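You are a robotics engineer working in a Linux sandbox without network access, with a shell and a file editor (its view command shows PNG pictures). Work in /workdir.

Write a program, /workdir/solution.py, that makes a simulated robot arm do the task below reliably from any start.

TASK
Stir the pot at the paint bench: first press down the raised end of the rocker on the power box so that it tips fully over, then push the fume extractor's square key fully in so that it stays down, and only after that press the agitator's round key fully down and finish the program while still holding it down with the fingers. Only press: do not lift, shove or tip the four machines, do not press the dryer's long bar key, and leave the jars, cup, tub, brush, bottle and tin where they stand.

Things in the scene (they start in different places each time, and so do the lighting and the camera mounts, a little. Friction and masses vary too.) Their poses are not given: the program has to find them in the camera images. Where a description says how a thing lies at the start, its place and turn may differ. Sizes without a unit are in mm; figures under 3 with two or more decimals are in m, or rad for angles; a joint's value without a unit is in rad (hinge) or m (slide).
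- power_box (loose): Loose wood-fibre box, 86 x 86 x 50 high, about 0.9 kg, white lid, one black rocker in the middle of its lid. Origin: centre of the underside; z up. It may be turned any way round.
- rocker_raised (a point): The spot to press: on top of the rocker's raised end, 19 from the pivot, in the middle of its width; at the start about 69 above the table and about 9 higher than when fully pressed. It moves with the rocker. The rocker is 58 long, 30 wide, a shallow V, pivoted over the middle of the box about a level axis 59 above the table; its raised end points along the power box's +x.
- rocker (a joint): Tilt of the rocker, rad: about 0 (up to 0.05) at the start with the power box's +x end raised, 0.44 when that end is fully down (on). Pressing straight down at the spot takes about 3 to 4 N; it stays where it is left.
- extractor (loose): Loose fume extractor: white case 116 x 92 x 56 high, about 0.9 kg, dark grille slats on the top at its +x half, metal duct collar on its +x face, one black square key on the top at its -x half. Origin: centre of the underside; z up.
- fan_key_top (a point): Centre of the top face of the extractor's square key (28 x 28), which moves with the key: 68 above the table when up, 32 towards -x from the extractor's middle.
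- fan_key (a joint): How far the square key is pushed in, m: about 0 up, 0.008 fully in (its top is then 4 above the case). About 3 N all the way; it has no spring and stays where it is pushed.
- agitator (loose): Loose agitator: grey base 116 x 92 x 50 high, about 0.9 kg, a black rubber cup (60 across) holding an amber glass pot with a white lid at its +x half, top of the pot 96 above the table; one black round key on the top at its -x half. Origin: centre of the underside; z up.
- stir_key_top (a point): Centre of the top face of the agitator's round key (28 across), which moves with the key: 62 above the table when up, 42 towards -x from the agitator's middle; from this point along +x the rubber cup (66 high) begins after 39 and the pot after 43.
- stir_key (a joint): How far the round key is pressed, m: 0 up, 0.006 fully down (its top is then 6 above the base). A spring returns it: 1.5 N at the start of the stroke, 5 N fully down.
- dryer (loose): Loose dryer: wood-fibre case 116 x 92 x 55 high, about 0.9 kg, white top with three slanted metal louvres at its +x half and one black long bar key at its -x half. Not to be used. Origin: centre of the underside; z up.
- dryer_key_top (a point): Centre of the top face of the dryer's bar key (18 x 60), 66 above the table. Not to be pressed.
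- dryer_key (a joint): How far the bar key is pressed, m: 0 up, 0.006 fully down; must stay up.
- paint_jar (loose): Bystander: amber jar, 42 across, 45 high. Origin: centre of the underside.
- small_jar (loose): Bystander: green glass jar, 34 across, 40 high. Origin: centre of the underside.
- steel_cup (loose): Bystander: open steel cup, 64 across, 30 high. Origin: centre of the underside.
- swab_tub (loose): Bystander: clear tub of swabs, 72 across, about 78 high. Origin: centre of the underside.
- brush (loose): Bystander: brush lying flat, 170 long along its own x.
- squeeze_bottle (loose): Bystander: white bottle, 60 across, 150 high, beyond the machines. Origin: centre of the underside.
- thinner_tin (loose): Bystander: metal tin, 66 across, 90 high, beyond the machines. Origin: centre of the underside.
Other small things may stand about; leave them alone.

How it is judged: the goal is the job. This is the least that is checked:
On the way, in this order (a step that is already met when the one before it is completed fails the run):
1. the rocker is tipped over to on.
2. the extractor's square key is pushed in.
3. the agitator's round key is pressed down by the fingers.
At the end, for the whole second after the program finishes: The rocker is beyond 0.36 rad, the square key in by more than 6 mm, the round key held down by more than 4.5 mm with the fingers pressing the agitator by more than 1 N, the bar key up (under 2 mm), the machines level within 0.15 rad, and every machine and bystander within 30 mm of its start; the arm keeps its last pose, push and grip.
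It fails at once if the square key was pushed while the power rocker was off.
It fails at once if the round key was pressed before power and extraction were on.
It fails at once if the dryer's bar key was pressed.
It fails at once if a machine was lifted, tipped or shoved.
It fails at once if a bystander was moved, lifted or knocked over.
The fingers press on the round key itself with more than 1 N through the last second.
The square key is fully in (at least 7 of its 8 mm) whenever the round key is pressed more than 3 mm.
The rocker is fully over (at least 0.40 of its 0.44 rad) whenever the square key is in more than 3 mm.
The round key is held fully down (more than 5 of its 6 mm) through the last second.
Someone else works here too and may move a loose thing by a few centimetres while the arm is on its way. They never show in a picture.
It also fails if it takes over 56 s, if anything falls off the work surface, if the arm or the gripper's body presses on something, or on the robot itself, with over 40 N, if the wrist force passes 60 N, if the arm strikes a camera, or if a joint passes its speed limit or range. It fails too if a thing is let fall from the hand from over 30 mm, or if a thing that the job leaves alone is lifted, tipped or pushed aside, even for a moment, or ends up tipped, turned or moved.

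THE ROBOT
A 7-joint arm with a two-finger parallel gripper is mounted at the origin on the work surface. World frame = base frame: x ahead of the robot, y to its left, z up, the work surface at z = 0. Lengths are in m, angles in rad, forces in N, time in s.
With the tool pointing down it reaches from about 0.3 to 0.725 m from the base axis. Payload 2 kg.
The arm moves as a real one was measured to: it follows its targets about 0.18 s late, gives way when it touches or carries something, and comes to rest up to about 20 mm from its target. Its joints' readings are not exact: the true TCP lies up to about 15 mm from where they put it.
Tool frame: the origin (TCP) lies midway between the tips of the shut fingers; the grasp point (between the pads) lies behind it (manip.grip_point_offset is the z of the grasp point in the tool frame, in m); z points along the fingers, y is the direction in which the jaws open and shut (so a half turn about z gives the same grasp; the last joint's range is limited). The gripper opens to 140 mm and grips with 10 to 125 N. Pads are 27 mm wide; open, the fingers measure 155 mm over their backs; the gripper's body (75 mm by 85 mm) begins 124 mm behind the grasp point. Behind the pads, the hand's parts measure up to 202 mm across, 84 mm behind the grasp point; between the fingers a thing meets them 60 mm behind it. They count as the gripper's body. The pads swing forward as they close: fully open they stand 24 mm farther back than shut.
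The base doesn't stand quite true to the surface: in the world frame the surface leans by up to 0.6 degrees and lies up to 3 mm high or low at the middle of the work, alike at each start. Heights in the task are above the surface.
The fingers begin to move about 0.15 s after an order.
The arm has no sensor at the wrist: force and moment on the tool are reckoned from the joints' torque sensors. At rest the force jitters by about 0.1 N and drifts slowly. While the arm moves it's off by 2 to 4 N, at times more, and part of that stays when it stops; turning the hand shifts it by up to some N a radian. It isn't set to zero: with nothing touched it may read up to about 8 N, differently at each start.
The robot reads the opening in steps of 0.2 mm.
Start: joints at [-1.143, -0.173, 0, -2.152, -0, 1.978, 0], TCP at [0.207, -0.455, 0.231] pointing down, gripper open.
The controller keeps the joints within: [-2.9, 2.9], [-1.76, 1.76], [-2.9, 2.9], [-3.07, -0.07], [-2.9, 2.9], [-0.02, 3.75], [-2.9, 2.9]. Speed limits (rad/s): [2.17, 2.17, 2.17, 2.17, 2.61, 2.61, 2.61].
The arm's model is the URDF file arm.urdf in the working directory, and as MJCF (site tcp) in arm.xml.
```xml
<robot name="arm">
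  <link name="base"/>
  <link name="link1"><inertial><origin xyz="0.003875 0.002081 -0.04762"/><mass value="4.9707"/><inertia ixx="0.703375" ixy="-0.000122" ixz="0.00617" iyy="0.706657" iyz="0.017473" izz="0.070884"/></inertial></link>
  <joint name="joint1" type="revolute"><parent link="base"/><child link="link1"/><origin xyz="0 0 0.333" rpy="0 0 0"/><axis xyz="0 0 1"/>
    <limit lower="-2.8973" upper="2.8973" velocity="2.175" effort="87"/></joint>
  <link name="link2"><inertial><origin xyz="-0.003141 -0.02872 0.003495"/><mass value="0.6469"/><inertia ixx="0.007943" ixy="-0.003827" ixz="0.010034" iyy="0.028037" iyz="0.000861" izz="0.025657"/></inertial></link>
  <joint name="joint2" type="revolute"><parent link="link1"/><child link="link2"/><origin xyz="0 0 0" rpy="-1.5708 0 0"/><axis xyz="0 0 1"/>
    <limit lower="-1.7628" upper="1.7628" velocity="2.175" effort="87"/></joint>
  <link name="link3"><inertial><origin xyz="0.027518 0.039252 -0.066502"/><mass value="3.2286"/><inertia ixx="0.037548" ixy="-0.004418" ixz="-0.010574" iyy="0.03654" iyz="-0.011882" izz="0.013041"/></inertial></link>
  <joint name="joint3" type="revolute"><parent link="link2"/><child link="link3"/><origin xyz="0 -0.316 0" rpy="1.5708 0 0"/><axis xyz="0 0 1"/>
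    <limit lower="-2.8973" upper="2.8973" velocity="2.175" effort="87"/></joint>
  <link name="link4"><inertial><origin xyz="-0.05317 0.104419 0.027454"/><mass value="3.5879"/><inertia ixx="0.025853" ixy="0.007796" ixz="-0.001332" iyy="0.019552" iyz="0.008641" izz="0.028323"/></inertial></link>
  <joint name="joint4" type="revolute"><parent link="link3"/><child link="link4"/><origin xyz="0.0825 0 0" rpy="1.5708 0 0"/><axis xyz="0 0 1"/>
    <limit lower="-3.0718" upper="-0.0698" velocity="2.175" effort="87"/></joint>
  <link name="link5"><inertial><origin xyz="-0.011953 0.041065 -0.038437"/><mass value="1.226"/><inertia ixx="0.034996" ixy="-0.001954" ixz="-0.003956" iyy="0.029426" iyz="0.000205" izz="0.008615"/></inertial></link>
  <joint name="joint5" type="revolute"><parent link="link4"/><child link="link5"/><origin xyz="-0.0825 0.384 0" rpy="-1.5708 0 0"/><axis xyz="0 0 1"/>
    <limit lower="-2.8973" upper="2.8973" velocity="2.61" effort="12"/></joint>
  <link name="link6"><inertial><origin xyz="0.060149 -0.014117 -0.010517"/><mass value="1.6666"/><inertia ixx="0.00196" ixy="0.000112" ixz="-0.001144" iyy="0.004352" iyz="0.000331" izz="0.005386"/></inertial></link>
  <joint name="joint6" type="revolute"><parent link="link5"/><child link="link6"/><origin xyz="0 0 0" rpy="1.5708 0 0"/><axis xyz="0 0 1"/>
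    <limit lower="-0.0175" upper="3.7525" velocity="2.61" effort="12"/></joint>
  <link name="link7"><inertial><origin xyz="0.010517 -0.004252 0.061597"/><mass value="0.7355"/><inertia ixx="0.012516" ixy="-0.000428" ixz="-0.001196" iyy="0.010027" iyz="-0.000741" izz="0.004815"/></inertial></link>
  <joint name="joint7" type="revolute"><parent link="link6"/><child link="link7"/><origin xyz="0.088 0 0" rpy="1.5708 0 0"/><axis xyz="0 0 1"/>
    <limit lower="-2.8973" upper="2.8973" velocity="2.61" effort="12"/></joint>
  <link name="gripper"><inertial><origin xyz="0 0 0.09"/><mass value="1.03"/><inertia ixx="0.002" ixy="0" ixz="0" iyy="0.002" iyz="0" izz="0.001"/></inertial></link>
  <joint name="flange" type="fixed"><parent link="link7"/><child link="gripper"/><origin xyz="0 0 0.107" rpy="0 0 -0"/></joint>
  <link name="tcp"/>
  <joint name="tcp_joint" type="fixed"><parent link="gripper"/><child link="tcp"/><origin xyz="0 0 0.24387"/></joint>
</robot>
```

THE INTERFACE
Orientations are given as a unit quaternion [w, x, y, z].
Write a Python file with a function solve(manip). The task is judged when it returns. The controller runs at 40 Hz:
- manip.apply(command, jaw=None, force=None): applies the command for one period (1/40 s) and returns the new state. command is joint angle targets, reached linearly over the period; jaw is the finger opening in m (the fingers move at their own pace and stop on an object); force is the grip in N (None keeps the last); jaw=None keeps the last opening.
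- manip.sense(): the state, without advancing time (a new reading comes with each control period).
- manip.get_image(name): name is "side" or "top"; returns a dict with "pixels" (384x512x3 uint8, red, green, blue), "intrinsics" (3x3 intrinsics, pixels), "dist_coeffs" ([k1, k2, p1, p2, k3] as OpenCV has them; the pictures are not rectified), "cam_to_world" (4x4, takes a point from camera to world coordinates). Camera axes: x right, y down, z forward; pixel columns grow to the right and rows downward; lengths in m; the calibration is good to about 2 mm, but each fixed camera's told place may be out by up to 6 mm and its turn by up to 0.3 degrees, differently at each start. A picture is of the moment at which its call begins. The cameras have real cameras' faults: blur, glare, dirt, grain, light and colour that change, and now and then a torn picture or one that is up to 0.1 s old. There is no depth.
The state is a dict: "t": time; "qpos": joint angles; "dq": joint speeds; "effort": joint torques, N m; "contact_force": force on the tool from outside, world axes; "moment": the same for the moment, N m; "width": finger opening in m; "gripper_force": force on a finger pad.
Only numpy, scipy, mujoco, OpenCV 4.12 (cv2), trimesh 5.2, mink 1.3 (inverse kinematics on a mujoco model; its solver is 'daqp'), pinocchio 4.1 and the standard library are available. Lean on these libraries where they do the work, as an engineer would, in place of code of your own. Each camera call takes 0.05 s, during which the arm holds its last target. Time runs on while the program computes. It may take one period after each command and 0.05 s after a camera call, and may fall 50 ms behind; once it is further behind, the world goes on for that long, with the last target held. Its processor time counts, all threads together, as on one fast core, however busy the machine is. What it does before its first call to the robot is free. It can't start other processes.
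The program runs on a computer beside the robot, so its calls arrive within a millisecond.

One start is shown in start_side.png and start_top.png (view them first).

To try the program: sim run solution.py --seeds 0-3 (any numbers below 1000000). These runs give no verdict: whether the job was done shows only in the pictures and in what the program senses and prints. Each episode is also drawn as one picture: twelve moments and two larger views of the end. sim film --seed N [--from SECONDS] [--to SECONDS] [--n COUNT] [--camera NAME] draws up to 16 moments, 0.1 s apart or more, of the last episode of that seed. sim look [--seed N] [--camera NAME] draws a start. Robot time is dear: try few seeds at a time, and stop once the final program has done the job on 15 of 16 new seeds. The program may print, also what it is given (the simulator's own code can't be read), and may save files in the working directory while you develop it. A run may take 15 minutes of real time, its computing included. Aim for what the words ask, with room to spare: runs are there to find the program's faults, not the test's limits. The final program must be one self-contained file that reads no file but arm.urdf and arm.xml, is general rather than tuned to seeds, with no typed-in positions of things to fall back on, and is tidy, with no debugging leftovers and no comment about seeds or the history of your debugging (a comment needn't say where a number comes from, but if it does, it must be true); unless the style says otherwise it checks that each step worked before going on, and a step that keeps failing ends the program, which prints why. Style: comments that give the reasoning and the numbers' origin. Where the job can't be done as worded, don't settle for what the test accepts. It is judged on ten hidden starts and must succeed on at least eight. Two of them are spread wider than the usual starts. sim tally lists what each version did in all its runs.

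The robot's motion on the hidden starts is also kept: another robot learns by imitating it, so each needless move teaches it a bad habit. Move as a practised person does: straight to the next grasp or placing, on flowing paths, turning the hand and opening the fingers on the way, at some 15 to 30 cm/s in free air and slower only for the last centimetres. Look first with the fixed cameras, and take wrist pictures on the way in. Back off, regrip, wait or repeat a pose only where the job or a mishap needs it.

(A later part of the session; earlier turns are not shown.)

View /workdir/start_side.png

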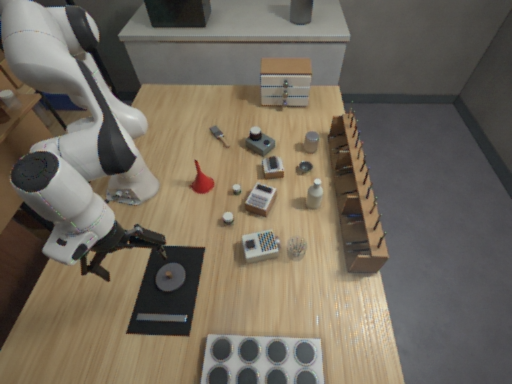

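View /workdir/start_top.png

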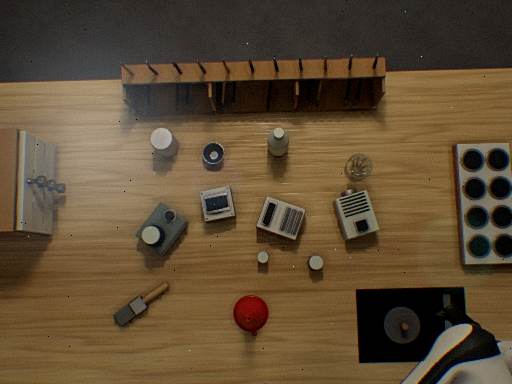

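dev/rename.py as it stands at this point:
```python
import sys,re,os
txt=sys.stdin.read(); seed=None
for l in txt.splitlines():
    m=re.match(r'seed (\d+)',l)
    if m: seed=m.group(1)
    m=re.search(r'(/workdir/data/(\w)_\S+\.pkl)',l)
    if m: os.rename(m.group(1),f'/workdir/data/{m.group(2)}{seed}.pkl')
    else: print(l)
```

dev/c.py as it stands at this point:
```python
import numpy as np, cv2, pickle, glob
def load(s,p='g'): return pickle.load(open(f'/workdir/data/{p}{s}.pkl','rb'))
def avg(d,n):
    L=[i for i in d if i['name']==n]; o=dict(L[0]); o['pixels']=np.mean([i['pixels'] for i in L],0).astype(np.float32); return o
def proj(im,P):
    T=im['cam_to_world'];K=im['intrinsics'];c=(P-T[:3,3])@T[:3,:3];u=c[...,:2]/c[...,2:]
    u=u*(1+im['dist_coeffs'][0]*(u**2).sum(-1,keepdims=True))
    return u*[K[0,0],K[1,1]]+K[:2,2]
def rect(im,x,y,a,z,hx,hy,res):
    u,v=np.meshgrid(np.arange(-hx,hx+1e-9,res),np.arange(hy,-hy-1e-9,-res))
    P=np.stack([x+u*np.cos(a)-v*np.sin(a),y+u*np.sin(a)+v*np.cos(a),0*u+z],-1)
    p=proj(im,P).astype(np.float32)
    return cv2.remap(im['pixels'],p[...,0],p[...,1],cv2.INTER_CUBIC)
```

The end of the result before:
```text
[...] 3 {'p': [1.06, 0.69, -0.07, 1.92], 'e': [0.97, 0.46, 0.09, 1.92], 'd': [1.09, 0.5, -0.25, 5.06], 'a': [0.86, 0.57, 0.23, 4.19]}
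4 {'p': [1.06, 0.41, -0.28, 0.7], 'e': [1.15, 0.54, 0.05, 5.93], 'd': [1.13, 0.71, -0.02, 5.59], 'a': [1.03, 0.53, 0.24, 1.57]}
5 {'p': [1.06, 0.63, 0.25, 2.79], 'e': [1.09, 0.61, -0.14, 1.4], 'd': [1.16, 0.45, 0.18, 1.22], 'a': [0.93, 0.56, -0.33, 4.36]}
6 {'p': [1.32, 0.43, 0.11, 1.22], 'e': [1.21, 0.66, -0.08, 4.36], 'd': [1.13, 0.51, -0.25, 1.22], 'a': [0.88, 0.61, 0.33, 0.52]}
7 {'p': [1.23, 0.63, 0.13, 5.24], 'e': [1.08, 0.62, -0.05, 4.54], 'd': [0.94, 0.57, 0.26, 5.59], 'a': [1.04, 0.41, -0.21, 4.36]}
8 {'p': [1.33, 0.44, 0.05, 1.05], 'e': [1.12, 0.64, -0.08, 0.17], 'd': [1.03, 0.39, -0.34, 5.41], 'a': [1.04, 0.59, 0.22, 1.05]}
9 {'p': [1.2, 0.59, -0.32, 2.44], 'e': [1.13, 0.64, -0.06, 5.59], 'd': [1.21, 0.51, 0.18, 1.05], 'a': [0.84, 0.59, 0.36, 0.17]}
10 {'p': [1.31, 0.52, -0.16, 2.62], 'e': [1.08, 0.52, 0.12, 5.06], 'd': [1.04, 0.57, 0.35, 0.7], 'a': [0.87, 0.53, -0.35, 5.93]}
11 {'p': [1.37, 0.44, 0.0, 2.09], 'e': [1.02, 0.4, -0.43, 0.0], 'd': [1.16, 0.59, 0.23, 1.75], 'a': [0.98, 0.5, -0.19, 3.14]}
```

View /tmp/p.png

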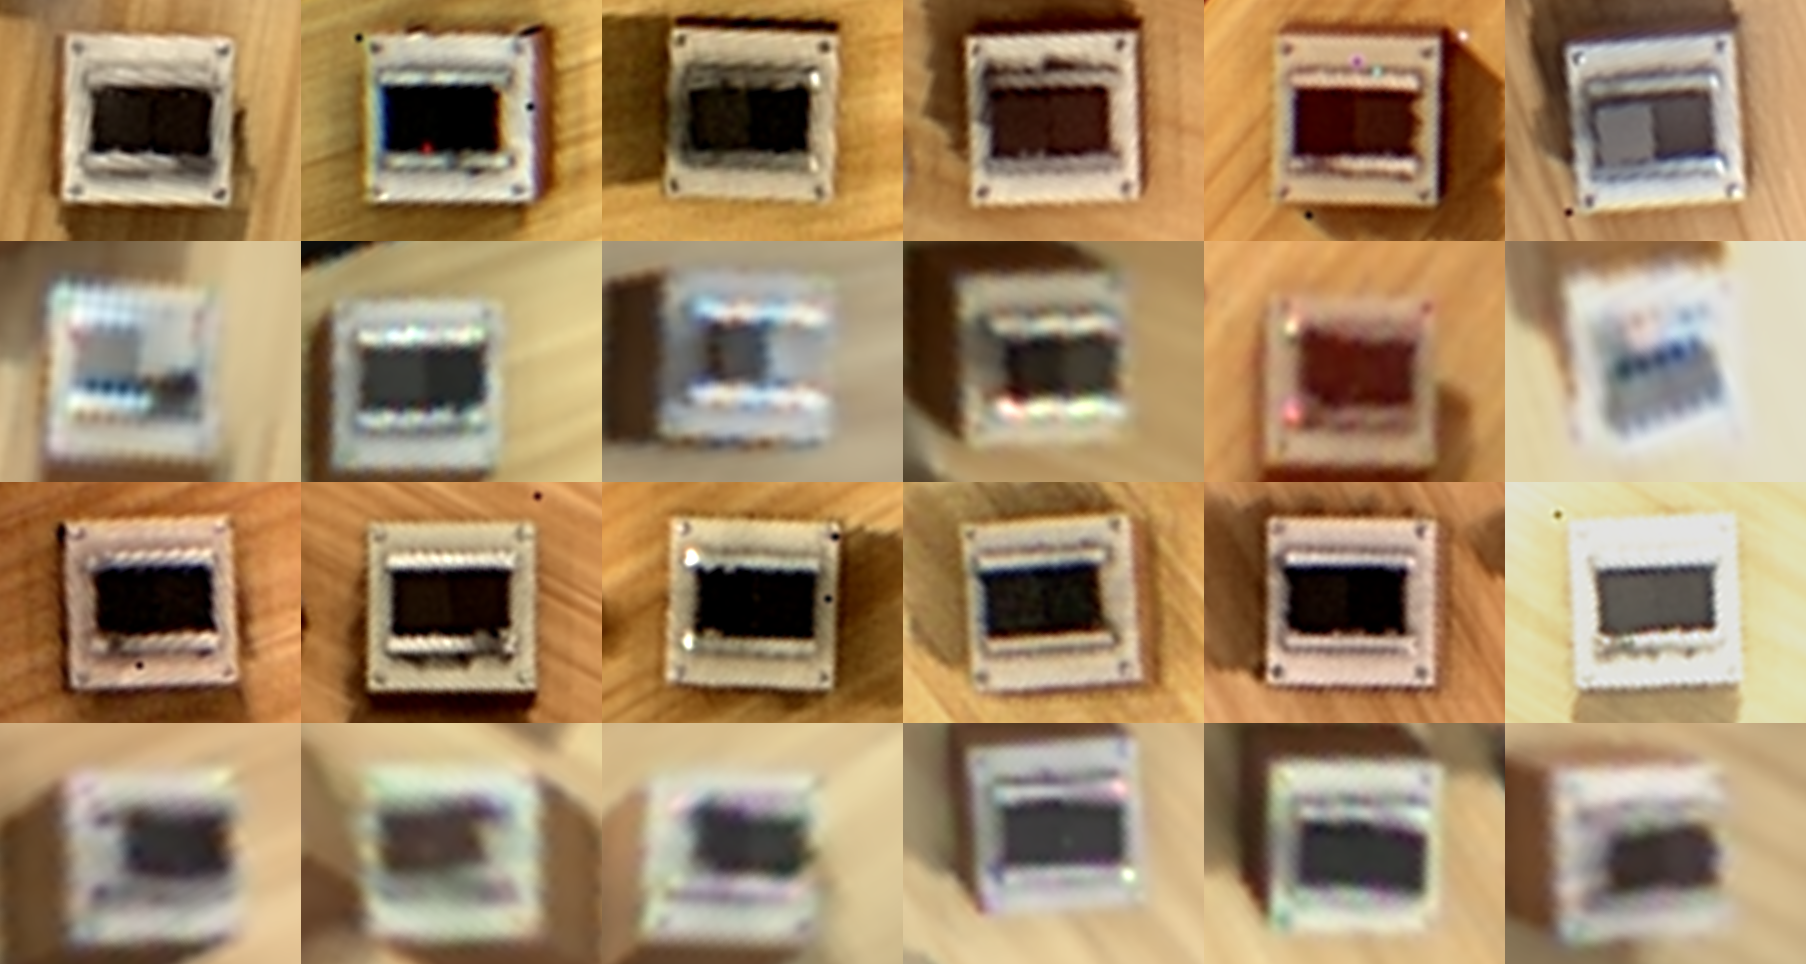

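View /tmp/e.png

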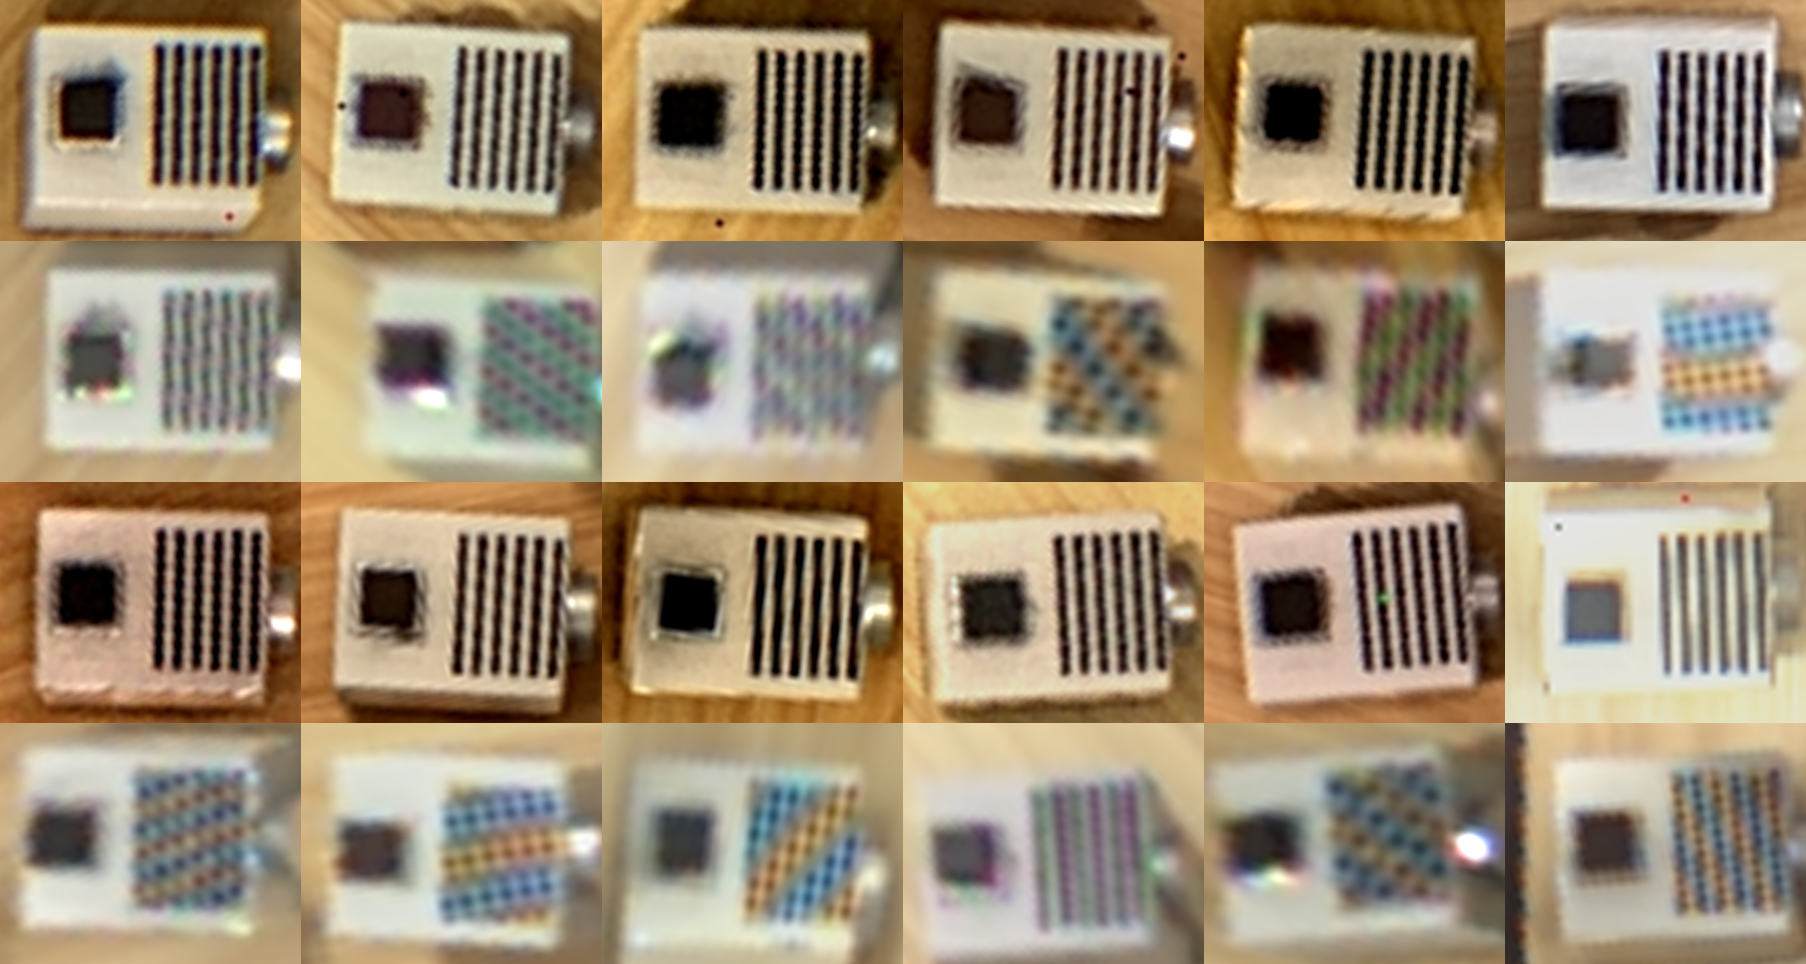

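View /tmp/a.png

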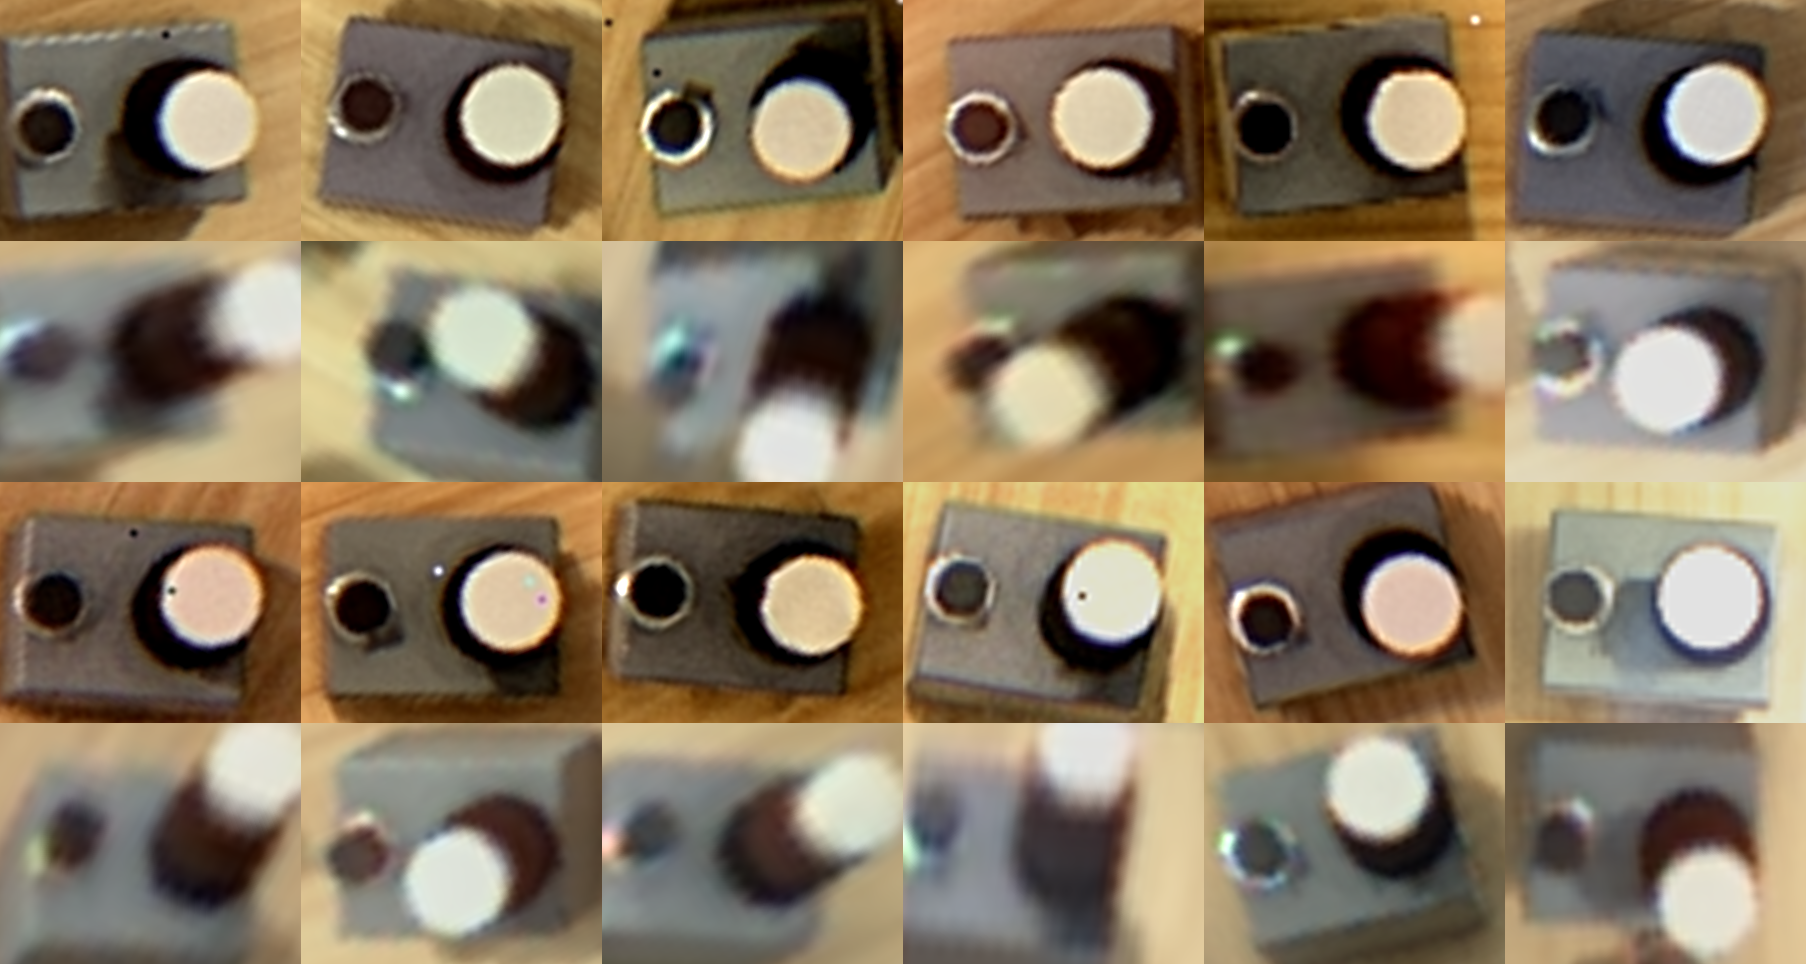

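```bash
cd /workdir; cat > dev/fly.py <<'E'
import numpy as np, pickle, time, os, mujoco, mink
from scipy.spatial.transform import Rotation as Ro, Slerp
m=mujoco.MjModel.from_xml_path('arm.xml'); cfg=mink.Configuration(m)
task=mink.FrameTask('tcp','site',1.,.3,lm_damping=1e-4); post=mink.PostureTask(m,[0,0,.02,0,0,0,0]); post.set_target(np.zeros(7))
d=mujoco.MjData(m)
def fk(q):
    d.qpos[:]=q; mujoco.mj_kinematics(m,d); return d.site_xpos[0].copy(), d.site_xmat[0].reshape(3,3).copy()
def ik(p,R):
    task.set_target(mink.SE3.from_rotation_and_translation(mink.SO3.from_matrix(R),p))
    for _ in range(3): cfg.integrate_inplace(mink.solve_ik(cfg,[task,post],1.,'daqp',1e-6),1.)
    return cfg.q.copy()
def ori(yaw,tx,ty):
    return (Ro.from_rotvec(np.radians([tx,ty,0]))*Ro.from_euler('z',np.radians(yaw))*Ro.from_euler('x',np.pi)).as_matrix()
def solve(manip):
    s=manip.sense(); cfg.update(s['qpos']); p,R=fk(s['qpos']); print(R.round(2))
    log=[];ims=[]
    def snap():
        for n in('top','side'):
            st=manip.sense(); im=manip.get_image(n); im.update(name=n,t=st['t'],q=st['qpos'],w=st['width']); ims.append(im)
    snap()
    W=[((.42,-.33,.14),(-40,0,0)),((.55,-.2,.14),(0,0,0)),((.55,-.2,.14),(0,0,-20)),((.55,0,.14),(0,20,0)),((.55,0,.14),(-90,20,0)),((.55,0,.14),(-90,-20,0)),((.55,.3,.14),(-45,0,0)),((.55,.3,.14),(45,0,0)),((.55,.3,.14),(90,-12,0)),((.45,.1,.14),(90,0,15))]
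    for P,o in W:
        P=np.array(P);R1=ori(*o); sl=Slerp([0,1],Ro.from_matrix([R,R1]))
        n=int(40*max(1.,np.linalg.norm(P-p)/.17,Ro.from_matrix(R.T@R1).magnitude()/1.0))
        for i in range(n+24):
            u=min(1,(i+1)/n);u=u**3*(10-15*u+6*u*u)
            q=ik(p+(P-p)*u,sl(u).as_matrix()); s=manip.apply(q,jaw=0.,force=40); log.append((q,s))
        p,R=P,R1; snap();snap()
        print(((fk(s['qpos'])[0]-P)*1000).round(1),(s['qpos']-q).round(4),s['contact_force'].round(1),s['width'])
    f=f'/workdir/data/f_{int(time.time()*1000)}_{os.getpid()}.pkl'
    pickle.dump((log,ims),open(f,'wb')); print(f)
E
sim run dev/fly.py --seeds 6-7 | python dev/rename.py
cat > dev/v3.py <<'E'
from c import *
import fly,sys
log,ims=load(sys.argv[1],'f')
R=[]
for n in ('top','side'):
  L=[]
  for im in [i for i in ims if i['name']==n][1::2]:
    p,Rm=fly.fk(im['q']); u=proj(im,p); S=4 if n=='top' else 5
    M=np.array([[S,0,190-S*u[0]],[0,S,(190 if n=='top' else 290)-S*u[1]]])
    c=cv2.warpAffine(im['pixels'],M,(380,380),flags=cv2.INTER_CUBIC)
    for k in (0,.065,.143):
        v=M@np.r_[proj(im,p-Rm[:,2]*k),1]; cv2.circle(c,tuple(v.astype(int).tolist()),2,(0,255,0),-1)
    L.append(c)
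  R+= [np.hstack(L[:5]),np.hstack(L[5:10])]
cv2.imwrite('/tmp/a.png',(255*(np.vstack(R)[...,::-1]/255)**.7).astype(np.uint8))
E
python dev/v3.py 7
```

View /tmp/a.png

```text
seed 6: ran (22.32 s)
  peaks (forces smoothed over 0.04 s; joint_speed as a share of its limit): {'wrist_N': 2.08, 'joint_speed': 0.7}
  printed:
    [[ 0.41 -0.91 -0.  ]
     [-0.91 -0.41  0.  ]
     [-0.    0.   -1.  ]]
    [-6.   5.9 -4.2] [-0.0026 -0.0098  0.0045 -0.0215 -0.      0.002  -0.0075] [-3.8  3.4 -0.7] 0.0
    [-0.3  5.4 -5.7] [ 0.0032 -0.0084  0.0051 -0.0293  0.      0.0309  0.0266] [-4.4  2.2 -1. ] 0.0
    [ 1.8  1.4 -7.8] [ 0.0031  0.0274  0.002   0.0205 -0.0247 -0.0116  0.0372] [-3.6  2.5  0.4] 0.0
    [-3.2 -3.  -7.8] [ 0.0005 -0.0057  0.004  -0.026  -0.0127  0.0303 -0.0183] [-4.3  2.4  2.6] 0.0
    [-3.2 -2.9 -7.5] [ 0.0005 -0.0056  0.0039 -0.0252 -0.0127  0.0293 -0.0171] [-0.  1.  1.] 0.0
    [-4.2  6.6 -7.3] [ 0.0018 -0.0052  0.0005 -0.0232  0.0155  0.024  -0.0159] [0.  2.9 0.7] 0.0
    [-1.2 -4.8 -5.7] [-0.0011 -0.0074  0.0051 -0.0269 -0.0246  0.0228  0.032 ] [-2.8  1.9 -0.4] 0.0
    [-1.8 -3.4 -5.5] [-0.0012 -0.0074  0.0051 -0.0265 -0.0187  0.0228  0.0301] [-4.8 -0.9  0.7] 0.0
    [-5.5  4.7 -7.2] [-0.0023 -0.0086  0.005  -0.0306  0.0139  0.0296  0.022 ] [-5.1 -1.2  1.3] 0.0
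    [ 7.4 -2.9 -8.1] [ 0.0029  0.0313 -0.0004  0.0186 -0.0175  0.0101  0.0243] [-3.8 -0.9  2.3] 0.0
seed 7: ran (22.32 s)
  peaks (forces smoothed over 0.04 s; joint_speed as a share of its limit): {'wrist_N': 2.08, 'joint_speed': 0.7}
  printed:
    [[ 0.41 -0.91 -0.  ]
     [-0.91 -0.41  0.  ]
     [-0.   -0.   -1.  ]]
    [-5.9  6.  -4.2] [-0.0026 -0.0098  0.0045 -0.0214  0.      0.0019 -0.0075] [-1.8 -1.7 -0.2] 0.0
    [-0.3  5.4 -5.7] [ 0.0032 -0.0084  0.0051 -0.0293  0.      0.0309  0.0266] [-3.2 -1.8 -0.9] 0.0
    [ 1.9  1.4 -7.8] [ 0.0031  0.0274  0.0021  0.0205 -0.0247 -0.0115  0.0372] [-0.6 -1.3 -0.2] 0.0
    [-3.2 -3.  -7.8] [ 0.0005 -0.0056  0.0039 -0.026  -0.0128  0.0303 -0.0183] [-1.1 -1.1  2.7] 0.0
    [-3.1 -2.9 -7.5] [ 0.0005 -0.0057  0.0039 -0.0252 -0.0126  0.0293 -0.0171] [-1.  -3.1  1.1] 0.0
    [-4.2  6.6 -7.3] [ 0.0018 -0.0052  0.0005 -0.0232  0.0155  0.024  -0.0159] [ 3.8 -3.7 -0.1] 0.0
    [-1.2 -4.8 -5.7] [-0.0011 -0.0074  0.0051 -0.0269 -0.0246  0.0228  0.032 ] [-0.5 -3.6 -0.9] 0.0
    [-1.8 -3.4 -5.5] [-0.0012 -0.0074  0.0051 -0.0265 -0.0188  0.0228  0.0301] [-2.1 -2.5 -0.5] 0.0
    [-5.5  4.7 -7.2] [-0.0023 -0.0086  0.005  -0.0306  0.0139  0.0296  0.022 ] [-3.6 -4.   0.9] 0.0
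    [ 7.4 -2.9 -8.1] [ 0.0028  0.0313 -0.0004  0.0186 -0.0175  0.0101  0.0243] [ 0.3 -2.7  0.9] 0.0
seed 6 drawn, picture: /workdir/pics/film_16_6.png
seed 7 drawn, picture: /workdir/pics/film_16_7.png
2 run
```

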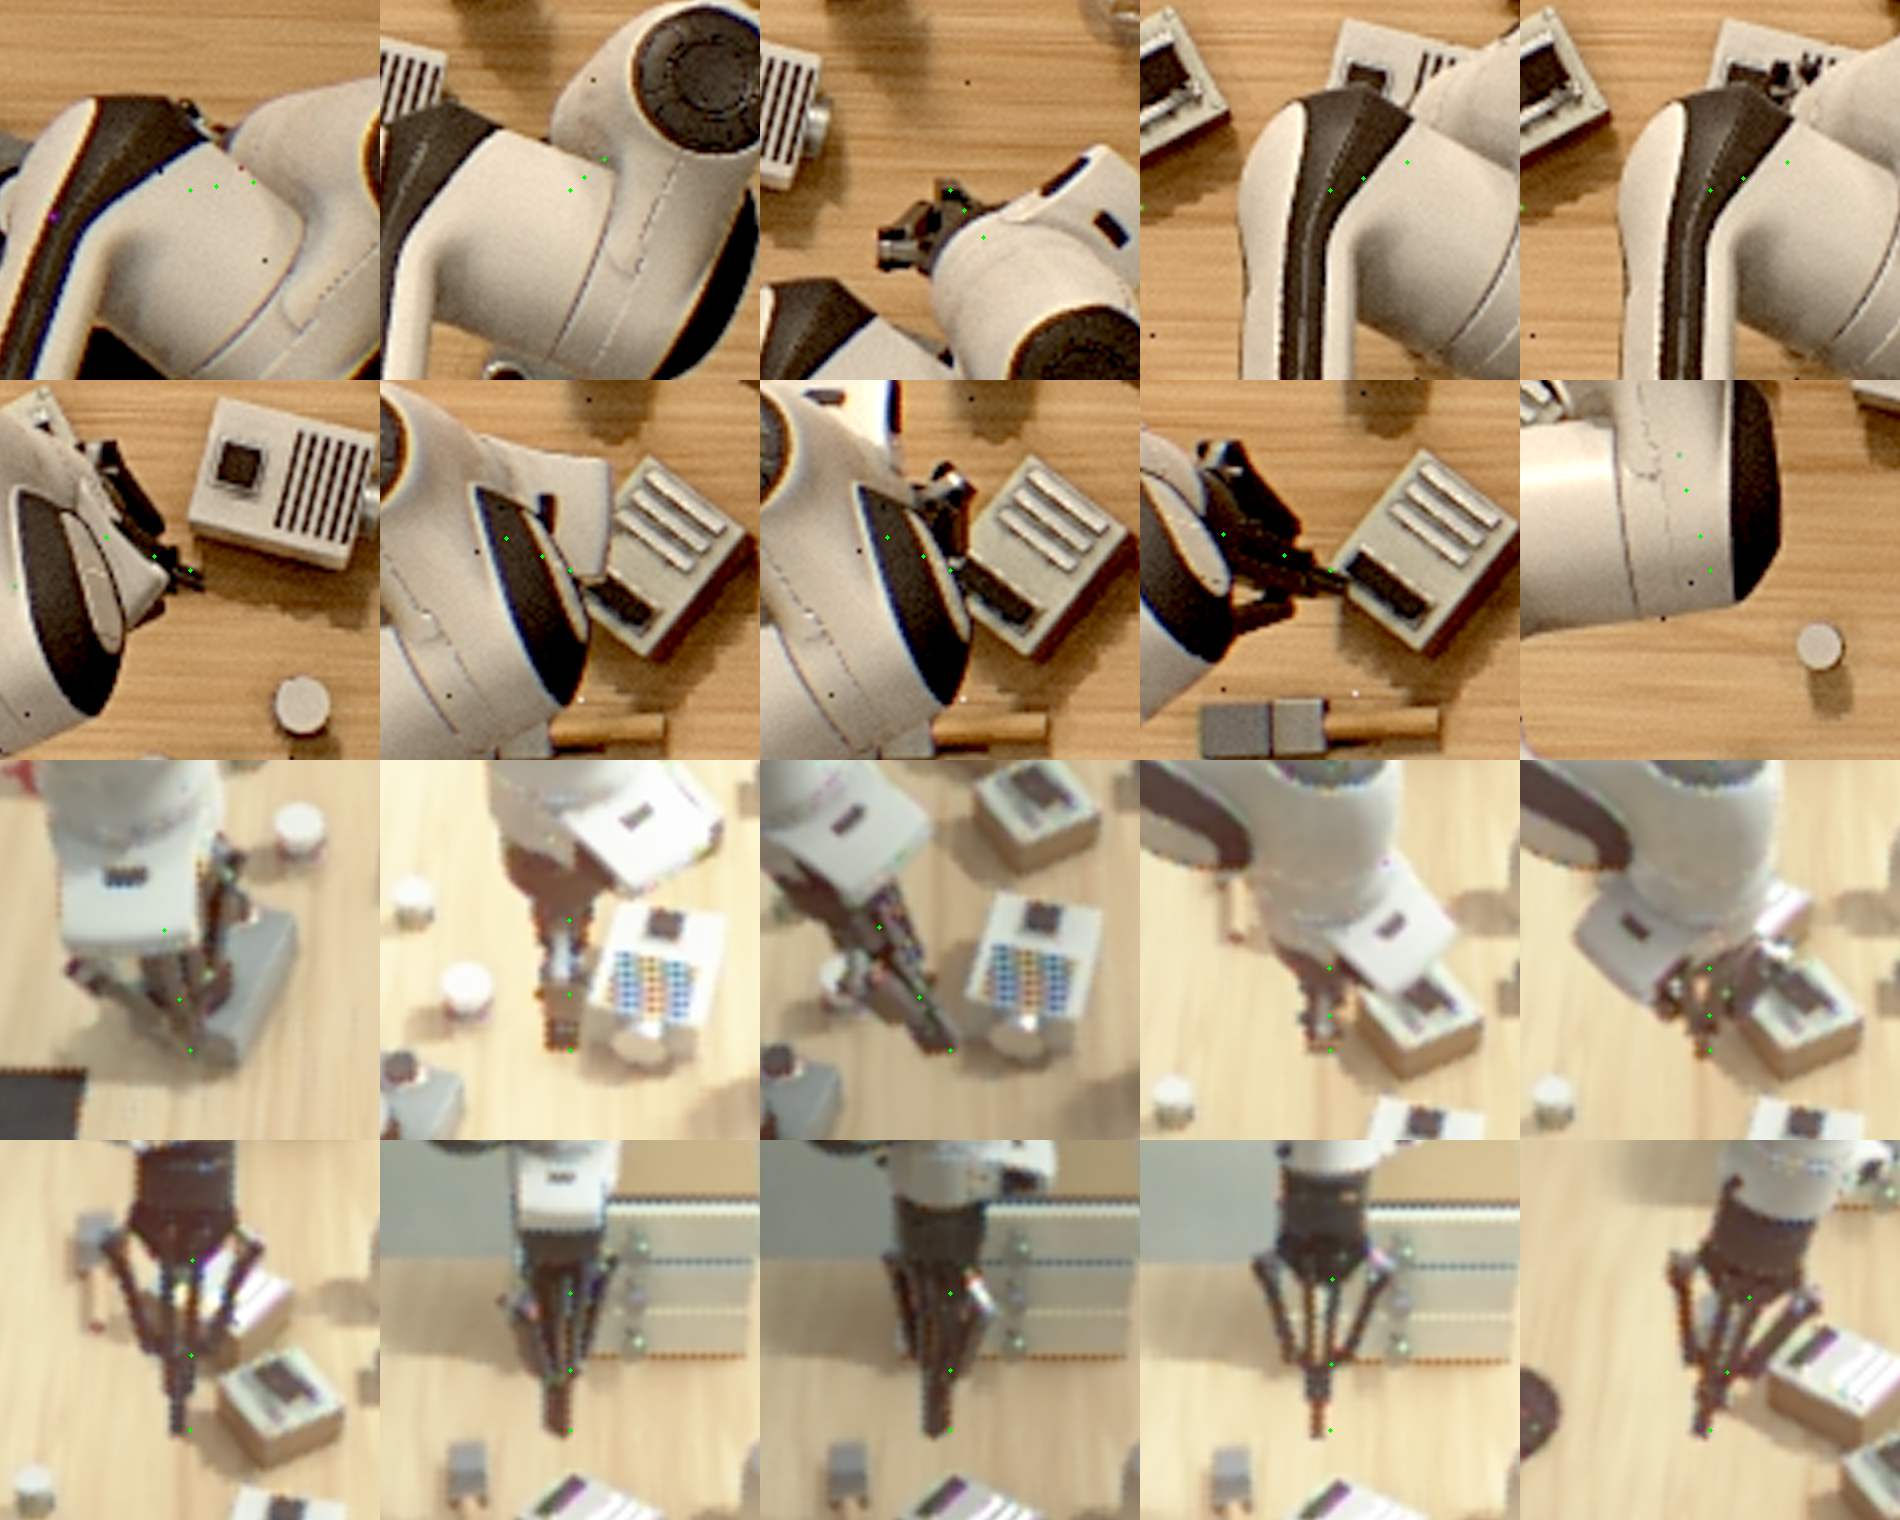

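```bash
cd /workdir; python -c "import matplotlib" ; cat > dev/pl.py <<'E'
import numpy as np, cv2
def plot(rows,f='/tmp/a.png',W=1800,H=220):
    out=[]
    cols=[(0,0,220),(0,150,0),(220,0,0),(0,140,200),(160,0,160),(140,140,0),(0,0,0)]
    for name,t,Y in rows:
        Y=np.asarray(Y,float).reshape(len(t),-1);im=np.full((H,W,3),255,np.uint8);lo,hi=np.nanmin(Y),np.nanmax(Y)+1e-9
        X=lambda x:60+(np.asarray(x)-t[0])/(t[-1]-t[0])*(W-70); Z=lambda y:H-15-(y-lo)/(hi-lo)*(H-30)
        for v in np.linspace(lo,hi,6): cv2.line(im,(60,int(Z(v))),(W,int(Z(v))),(225,)*3);cv2.putText(im,'%.3g'%v,(0,int(Z(v))+4),0,.4,(0,0,0))
        for v in np.arange(np.ceil(t[0]),t[-1],1): cv2.line(im,(int(X(v)),0),(int(X(v)),H),(225,)*3);cv2.putText(im,'%d'%v,(int(X(v)),H-2),0,.4,(0,0,0))
        for k in range(Y.shape[1]): cv2.polylines(im,[np.c_[X(t),Z(Y[:,k])].astype(np.int32)],False,cols[k%7],1,cv2.LINE_AA)
        cv2.putText(im,name,(70,12),0,.5,(0,0,0)); out.append(im)
    cv2.imwrite(f,np.vstack(out))
E
cat > dev/v4.py <<'E'
from c import *
import fly,pl,mujoco
log,ims=load(7,'f')
t=np.array([s['t'] for q,s in log]);Q=np.array([s['qpos'] for q,s in log]);C=np.array([q for q,s in log]);V=np.array([s['dq'] for q,s in log])
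P=np.array([fly.fk(q)[0] for q in Q]);PC=np.array([fly.fk(q)[0] for q in C])
pl.plot([('p',t,np.c_[P,PC]),('err',t,(P-PC)*1e3),('qerr',t,Q-C),('dq',t,V),('F',t,[s['contact_force'] for q,s in log]),('w',t,[s['width'] for q,s in log])])
# regress: effort - inverse dynamics against gains
m,d=fly.m,fly.d
A=np.gradient(V,t,axis=0);E=np.array([s['effort'] for q,s in log])
Kq=np.array([40,30,50,25,35,25,10.]);Kx=np.array([750,750,750,15,15,15.])*np.array([1,1,1,1,1,1])
for delay in (0,1,2,3):
  rows=[];rhs=[]
  for i in range(5,len(t)):
    d.qpos[:]=Q[i];d.qvel[:]=V[i];mujoco.mj_forward(m,d)
    J=np.zeros((6,7));mujoco.mj_jacSite(m,d,J[:3],J[3:],0);M=np.zeros((7,7));mujoco.mj_fullM(m,M,d.qM) if hasattr(d,'qM') else mujoco.mj_fullM(m,d,M)
    e=C[i-delay]-Q[i];Jp,Jr=J[:3],J[3:]
    mv=np.abs(V[i])>.03
    X=np.c_[Jp.T@Jp@e,Jr.T@Jr@e,-Jp.T@Jp@V[i],-Jr.T@Jr@V[i],-np.diag(V[i]),-np.diag(np.sign(V[i])),np.eye(7),-M@A[i]]
    rows.append(X[mv]);rhs.append(-(Kq*e)[mv])
  X=np.vstack(rows);y=np.concatenate(rhs);c=np.linalg.lstsq(X,y,rcond=None)[0];print(delay,c.round(2),(X@c-y).std(),y.std())
E
python dev/v4.py
```

View /tmp/a.png

```text
Traceback (most recent call last):
  File "<string>", line 1, in <module>
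    import matplotlib
ModuleNotFoundError: No module named 'matplotlib'
Traceback (most recent call last):
  File "/workdir/dev/v4.py", line 15, in <module>
    J=np.zeros((6,7));mujoco.mj_jacSite(m,d,J[:3],J[3:],0);M=np.zeros((7,7));mujoco.mj_fullM(m,M,d.qM) if hasattr(d,'qM') else mujoco.mj_fullM(m,d,M)
                                                                             ~~~~~~~~~~~~~~~^^^^^^^^^^
TypeError: mj_fullM(): incompatible function arguments. The following argument types are supported:
    1. (m: mujoco._structs.MjModel, d: mujoco._structs.MjData, dst: typing.Annotated[numpy.typing.NDArray[numpy.float64], "[m, n]", "flags.writeable", "flags.c_contiguous"]) -> None

Invoked with: <mujoco._structs.MjModel object at 0x7f77bb1e5470>, array([[0., 0., 0., 0., 0., 0., 0.],
       [0., 0., 0., 0., 0., 0., 0.],
       [0., 0., 0., 0., 0., 0., 0.],
       [0., 0., 0., 0., 0., 0., 0.],
       [0., 0., 0., 0., 0., 0., 0.],
       [0., 0., 0., 0., 0., 0., 0.],
       [0., 0., 0., 0., 0., 0., 0.]]), array([ 1.29709851e+00,  2.11034484e+00, -2.63171302e-02,  1.44114068e+00,
       -2.30811841e-02,  1.24190965e+00,  1.15190380e+00, -1.17697652e-02,
       -9.98376246e-01, -8.17924008e-03,  1.10063027e-01,  2.46827006e-02,
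        5.88114254e-02, -1.72225120e-02,  6.39478791e-02,  1.48053427e-01,
       -4.43092550e-04,  2.03881290e-01,  6.52970139e-04, -1.22295074e-01,
        6.27833289e-04,  2.69096491e-02, -5.48352226e-04,  1.07649562e-03,
       -3.09470307e-04, -9.66692055e-03,  1.32758602e-03, -9.77304858e-03])
```

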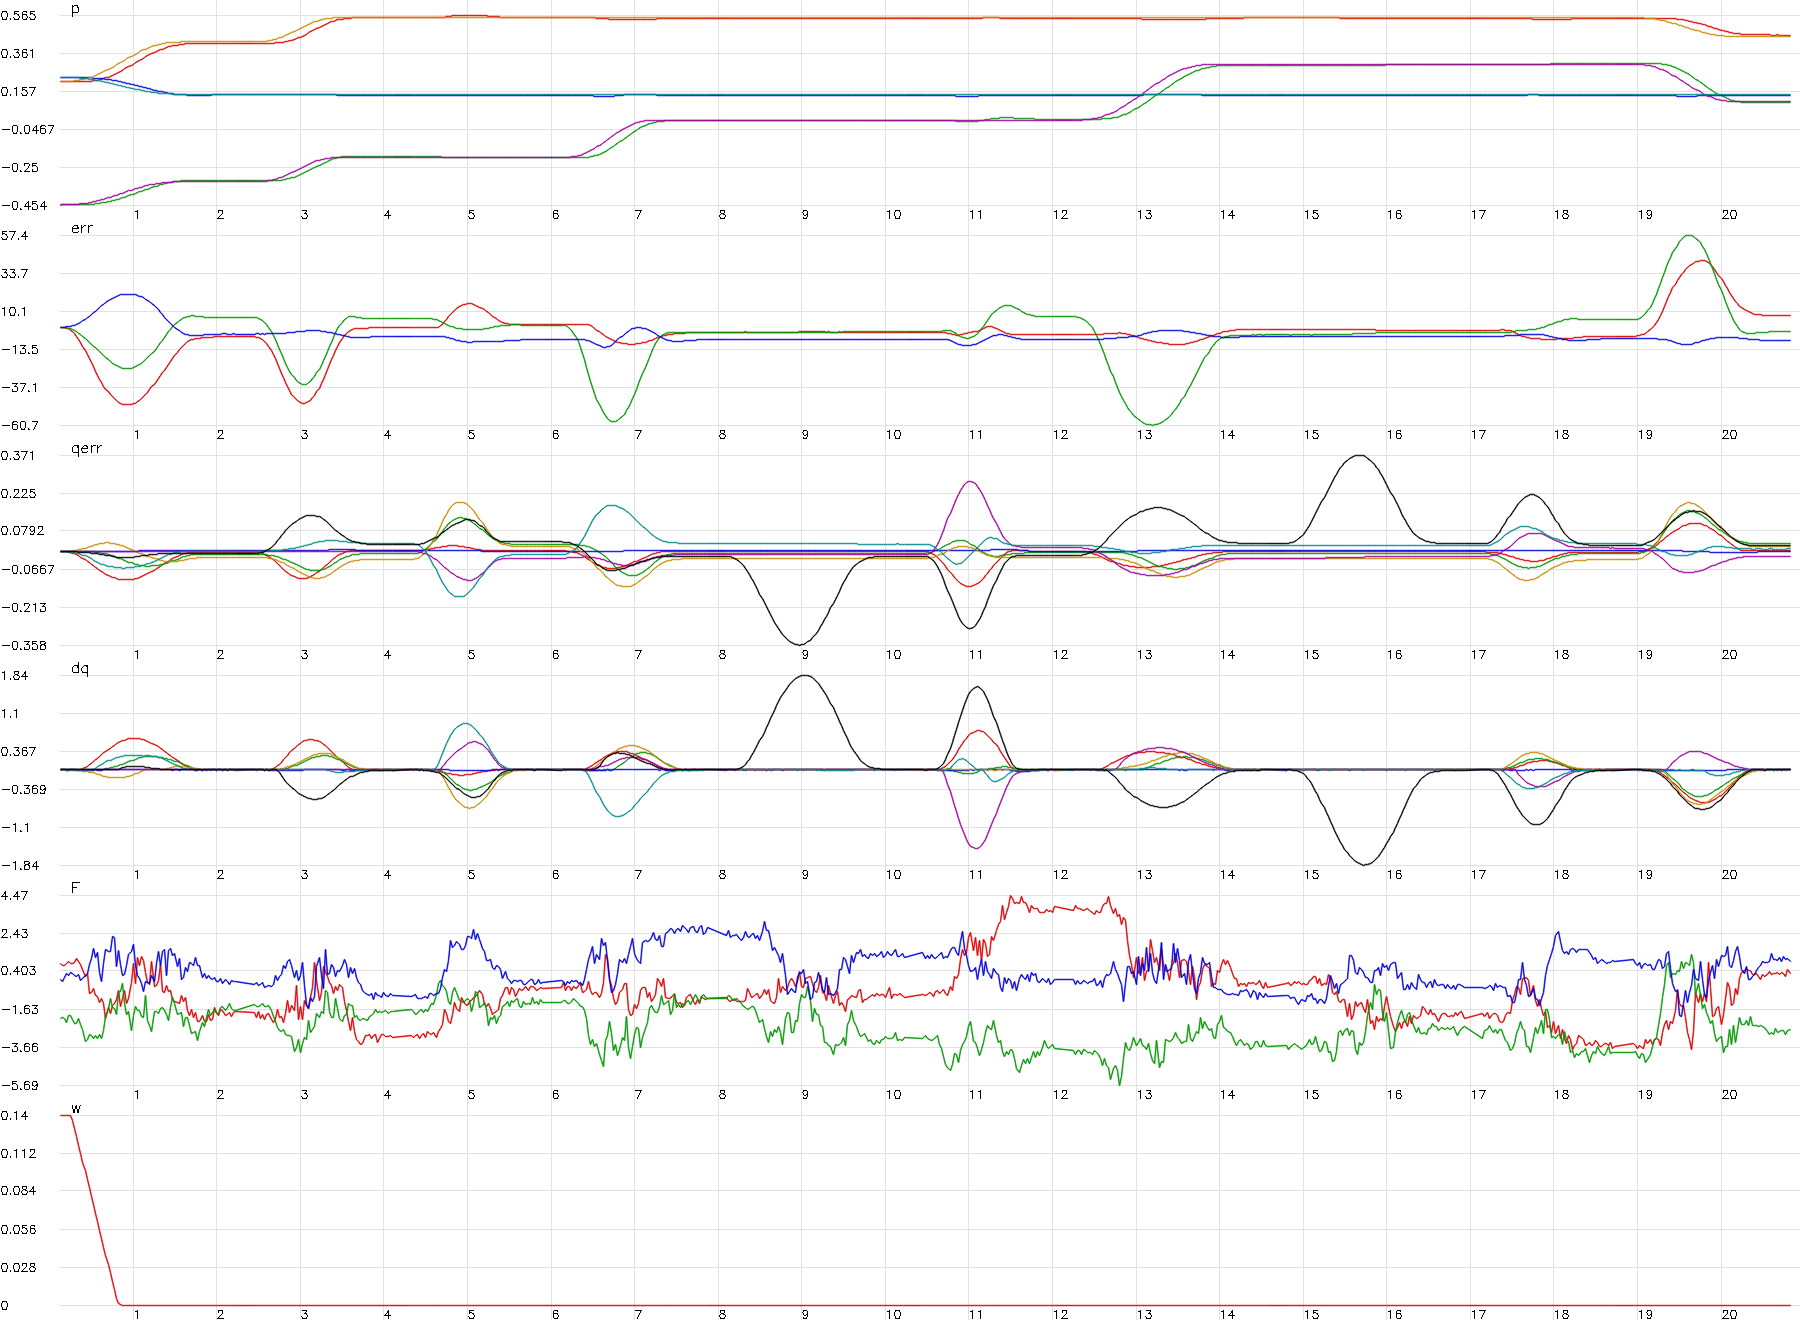

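```bash
cd /workdir; sed -i 's/mujoco.mj_fullM(m,M,d.qM) if hasattr(d,.qM.) else //' dev/v4.py; python dev/v4.py
cat >> dev/v4.py <<'E'
for j in range(7):
  for delay in (1,):
    i=np.arange(5,len(t));i=i[np.abs(V[i,j])>.03]
    if len(i)<10: continue
    X=np.c_[V[i,j],np.sign(V[i,j]),A[i,j],np.ones(len(i))];y=(C-Q)[i,j];c=np.linalg.lstsq(X,y,rcond=None)[0];print(j,c.round(4),(X@c-y).std().round(4))
E
python dev/v4.py | tail -7
```

```text
0 [ 5.135e+01 -6.150e+00  8.460e+00 -1.170e+00  5.920e+00  5.850e+00
 -6.920e+00  6.280e+00  5.690e+00  4.140e+00  1.840e+00  3.700e-01
  7.000e-01  2.600e-01  5.500e-01  6.700e-01  4.200e-01  1.100e-01
 -3.000e-02  5.600e-01  2.600e-01 -2.500e-01 -1.000e-02  1.800e-01
  9.000e-02  5.800e-01] 0.3536835757558515 2.2470906025026354
1 [ 6.238e+01 -3.110e+00  8.980e+00 -4.900e-01  5.100e+00  5.470e+00
 -2.900e+00  5.960e+00  4.830e+00  3.490e+00  1.560e+00  3.100e-01
  6.600e-01  2.400e-01  5.100e-01  6.900e-01  4.600e-01  1.700e-01
 -3.000e-02  6.000e-01  2.400e-01 -3.000e-01 -2.000e-02  1.500e-01
  7.000e-02  5.100e-01] 0.27089746670458237 2.0052684572410144
2 [ 6.913e+01  1.380e+00  8.390e+00  2.800e-01  4.230e+00  5.050e+00
  1.760e+00  5.550e+00  3.880e+00  2.830e+00  1.250e+00  2.500e-01
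  6.400e-01  2.200e-01  4.700e-01  7.400e-01  5.100e-01  2.600e-01
 -4.000e-02  6.400e-01  2.200e-01 -3.400e-01 -2.000e-02  1.200e-01
  5.000e-02  4.300e-01] 0.19862720900889214 1.7615032264864858
3 [ 6.257e+01  4.080e+00  5.900e+00  6.100e-01  3.450e+00  4.650e+00
  6.150e+00  5.000e+00  2.960e+00  2.260e+00  9.500e-01  2.000e-01
  6.100e-01  1.700e-01  4.300e-01  7.500e-01  5.100e-01  3.100e-01
 -3.000e-02  6.200e-01  1.700e-01 -3.300e-01 -4.000e-02  1.100e-01
  4.000e-02  3.300e-01] 0.14960444727574987 1.5175943400790857
  4.000e-02  3.300e-01] 0.14960444727574987 1.5175943400790857
0 [ 0.151   0.0085  0.0172 -0.0006] 0.0037
1 [ 0.2102  0.0224  0.0253 -0.0132] 0.0068
3 [0.2292 0.02   0.021  0.0049] 0.0091
4 [0.1579 0.0199 0.0107 0.0007] 0.0045
5 [ 0.1758  0.0156  0.0118 -0.0086] 0.0103
6 [ 0.1784  0.0246  0.0125 -0.0067] 0.0097
```

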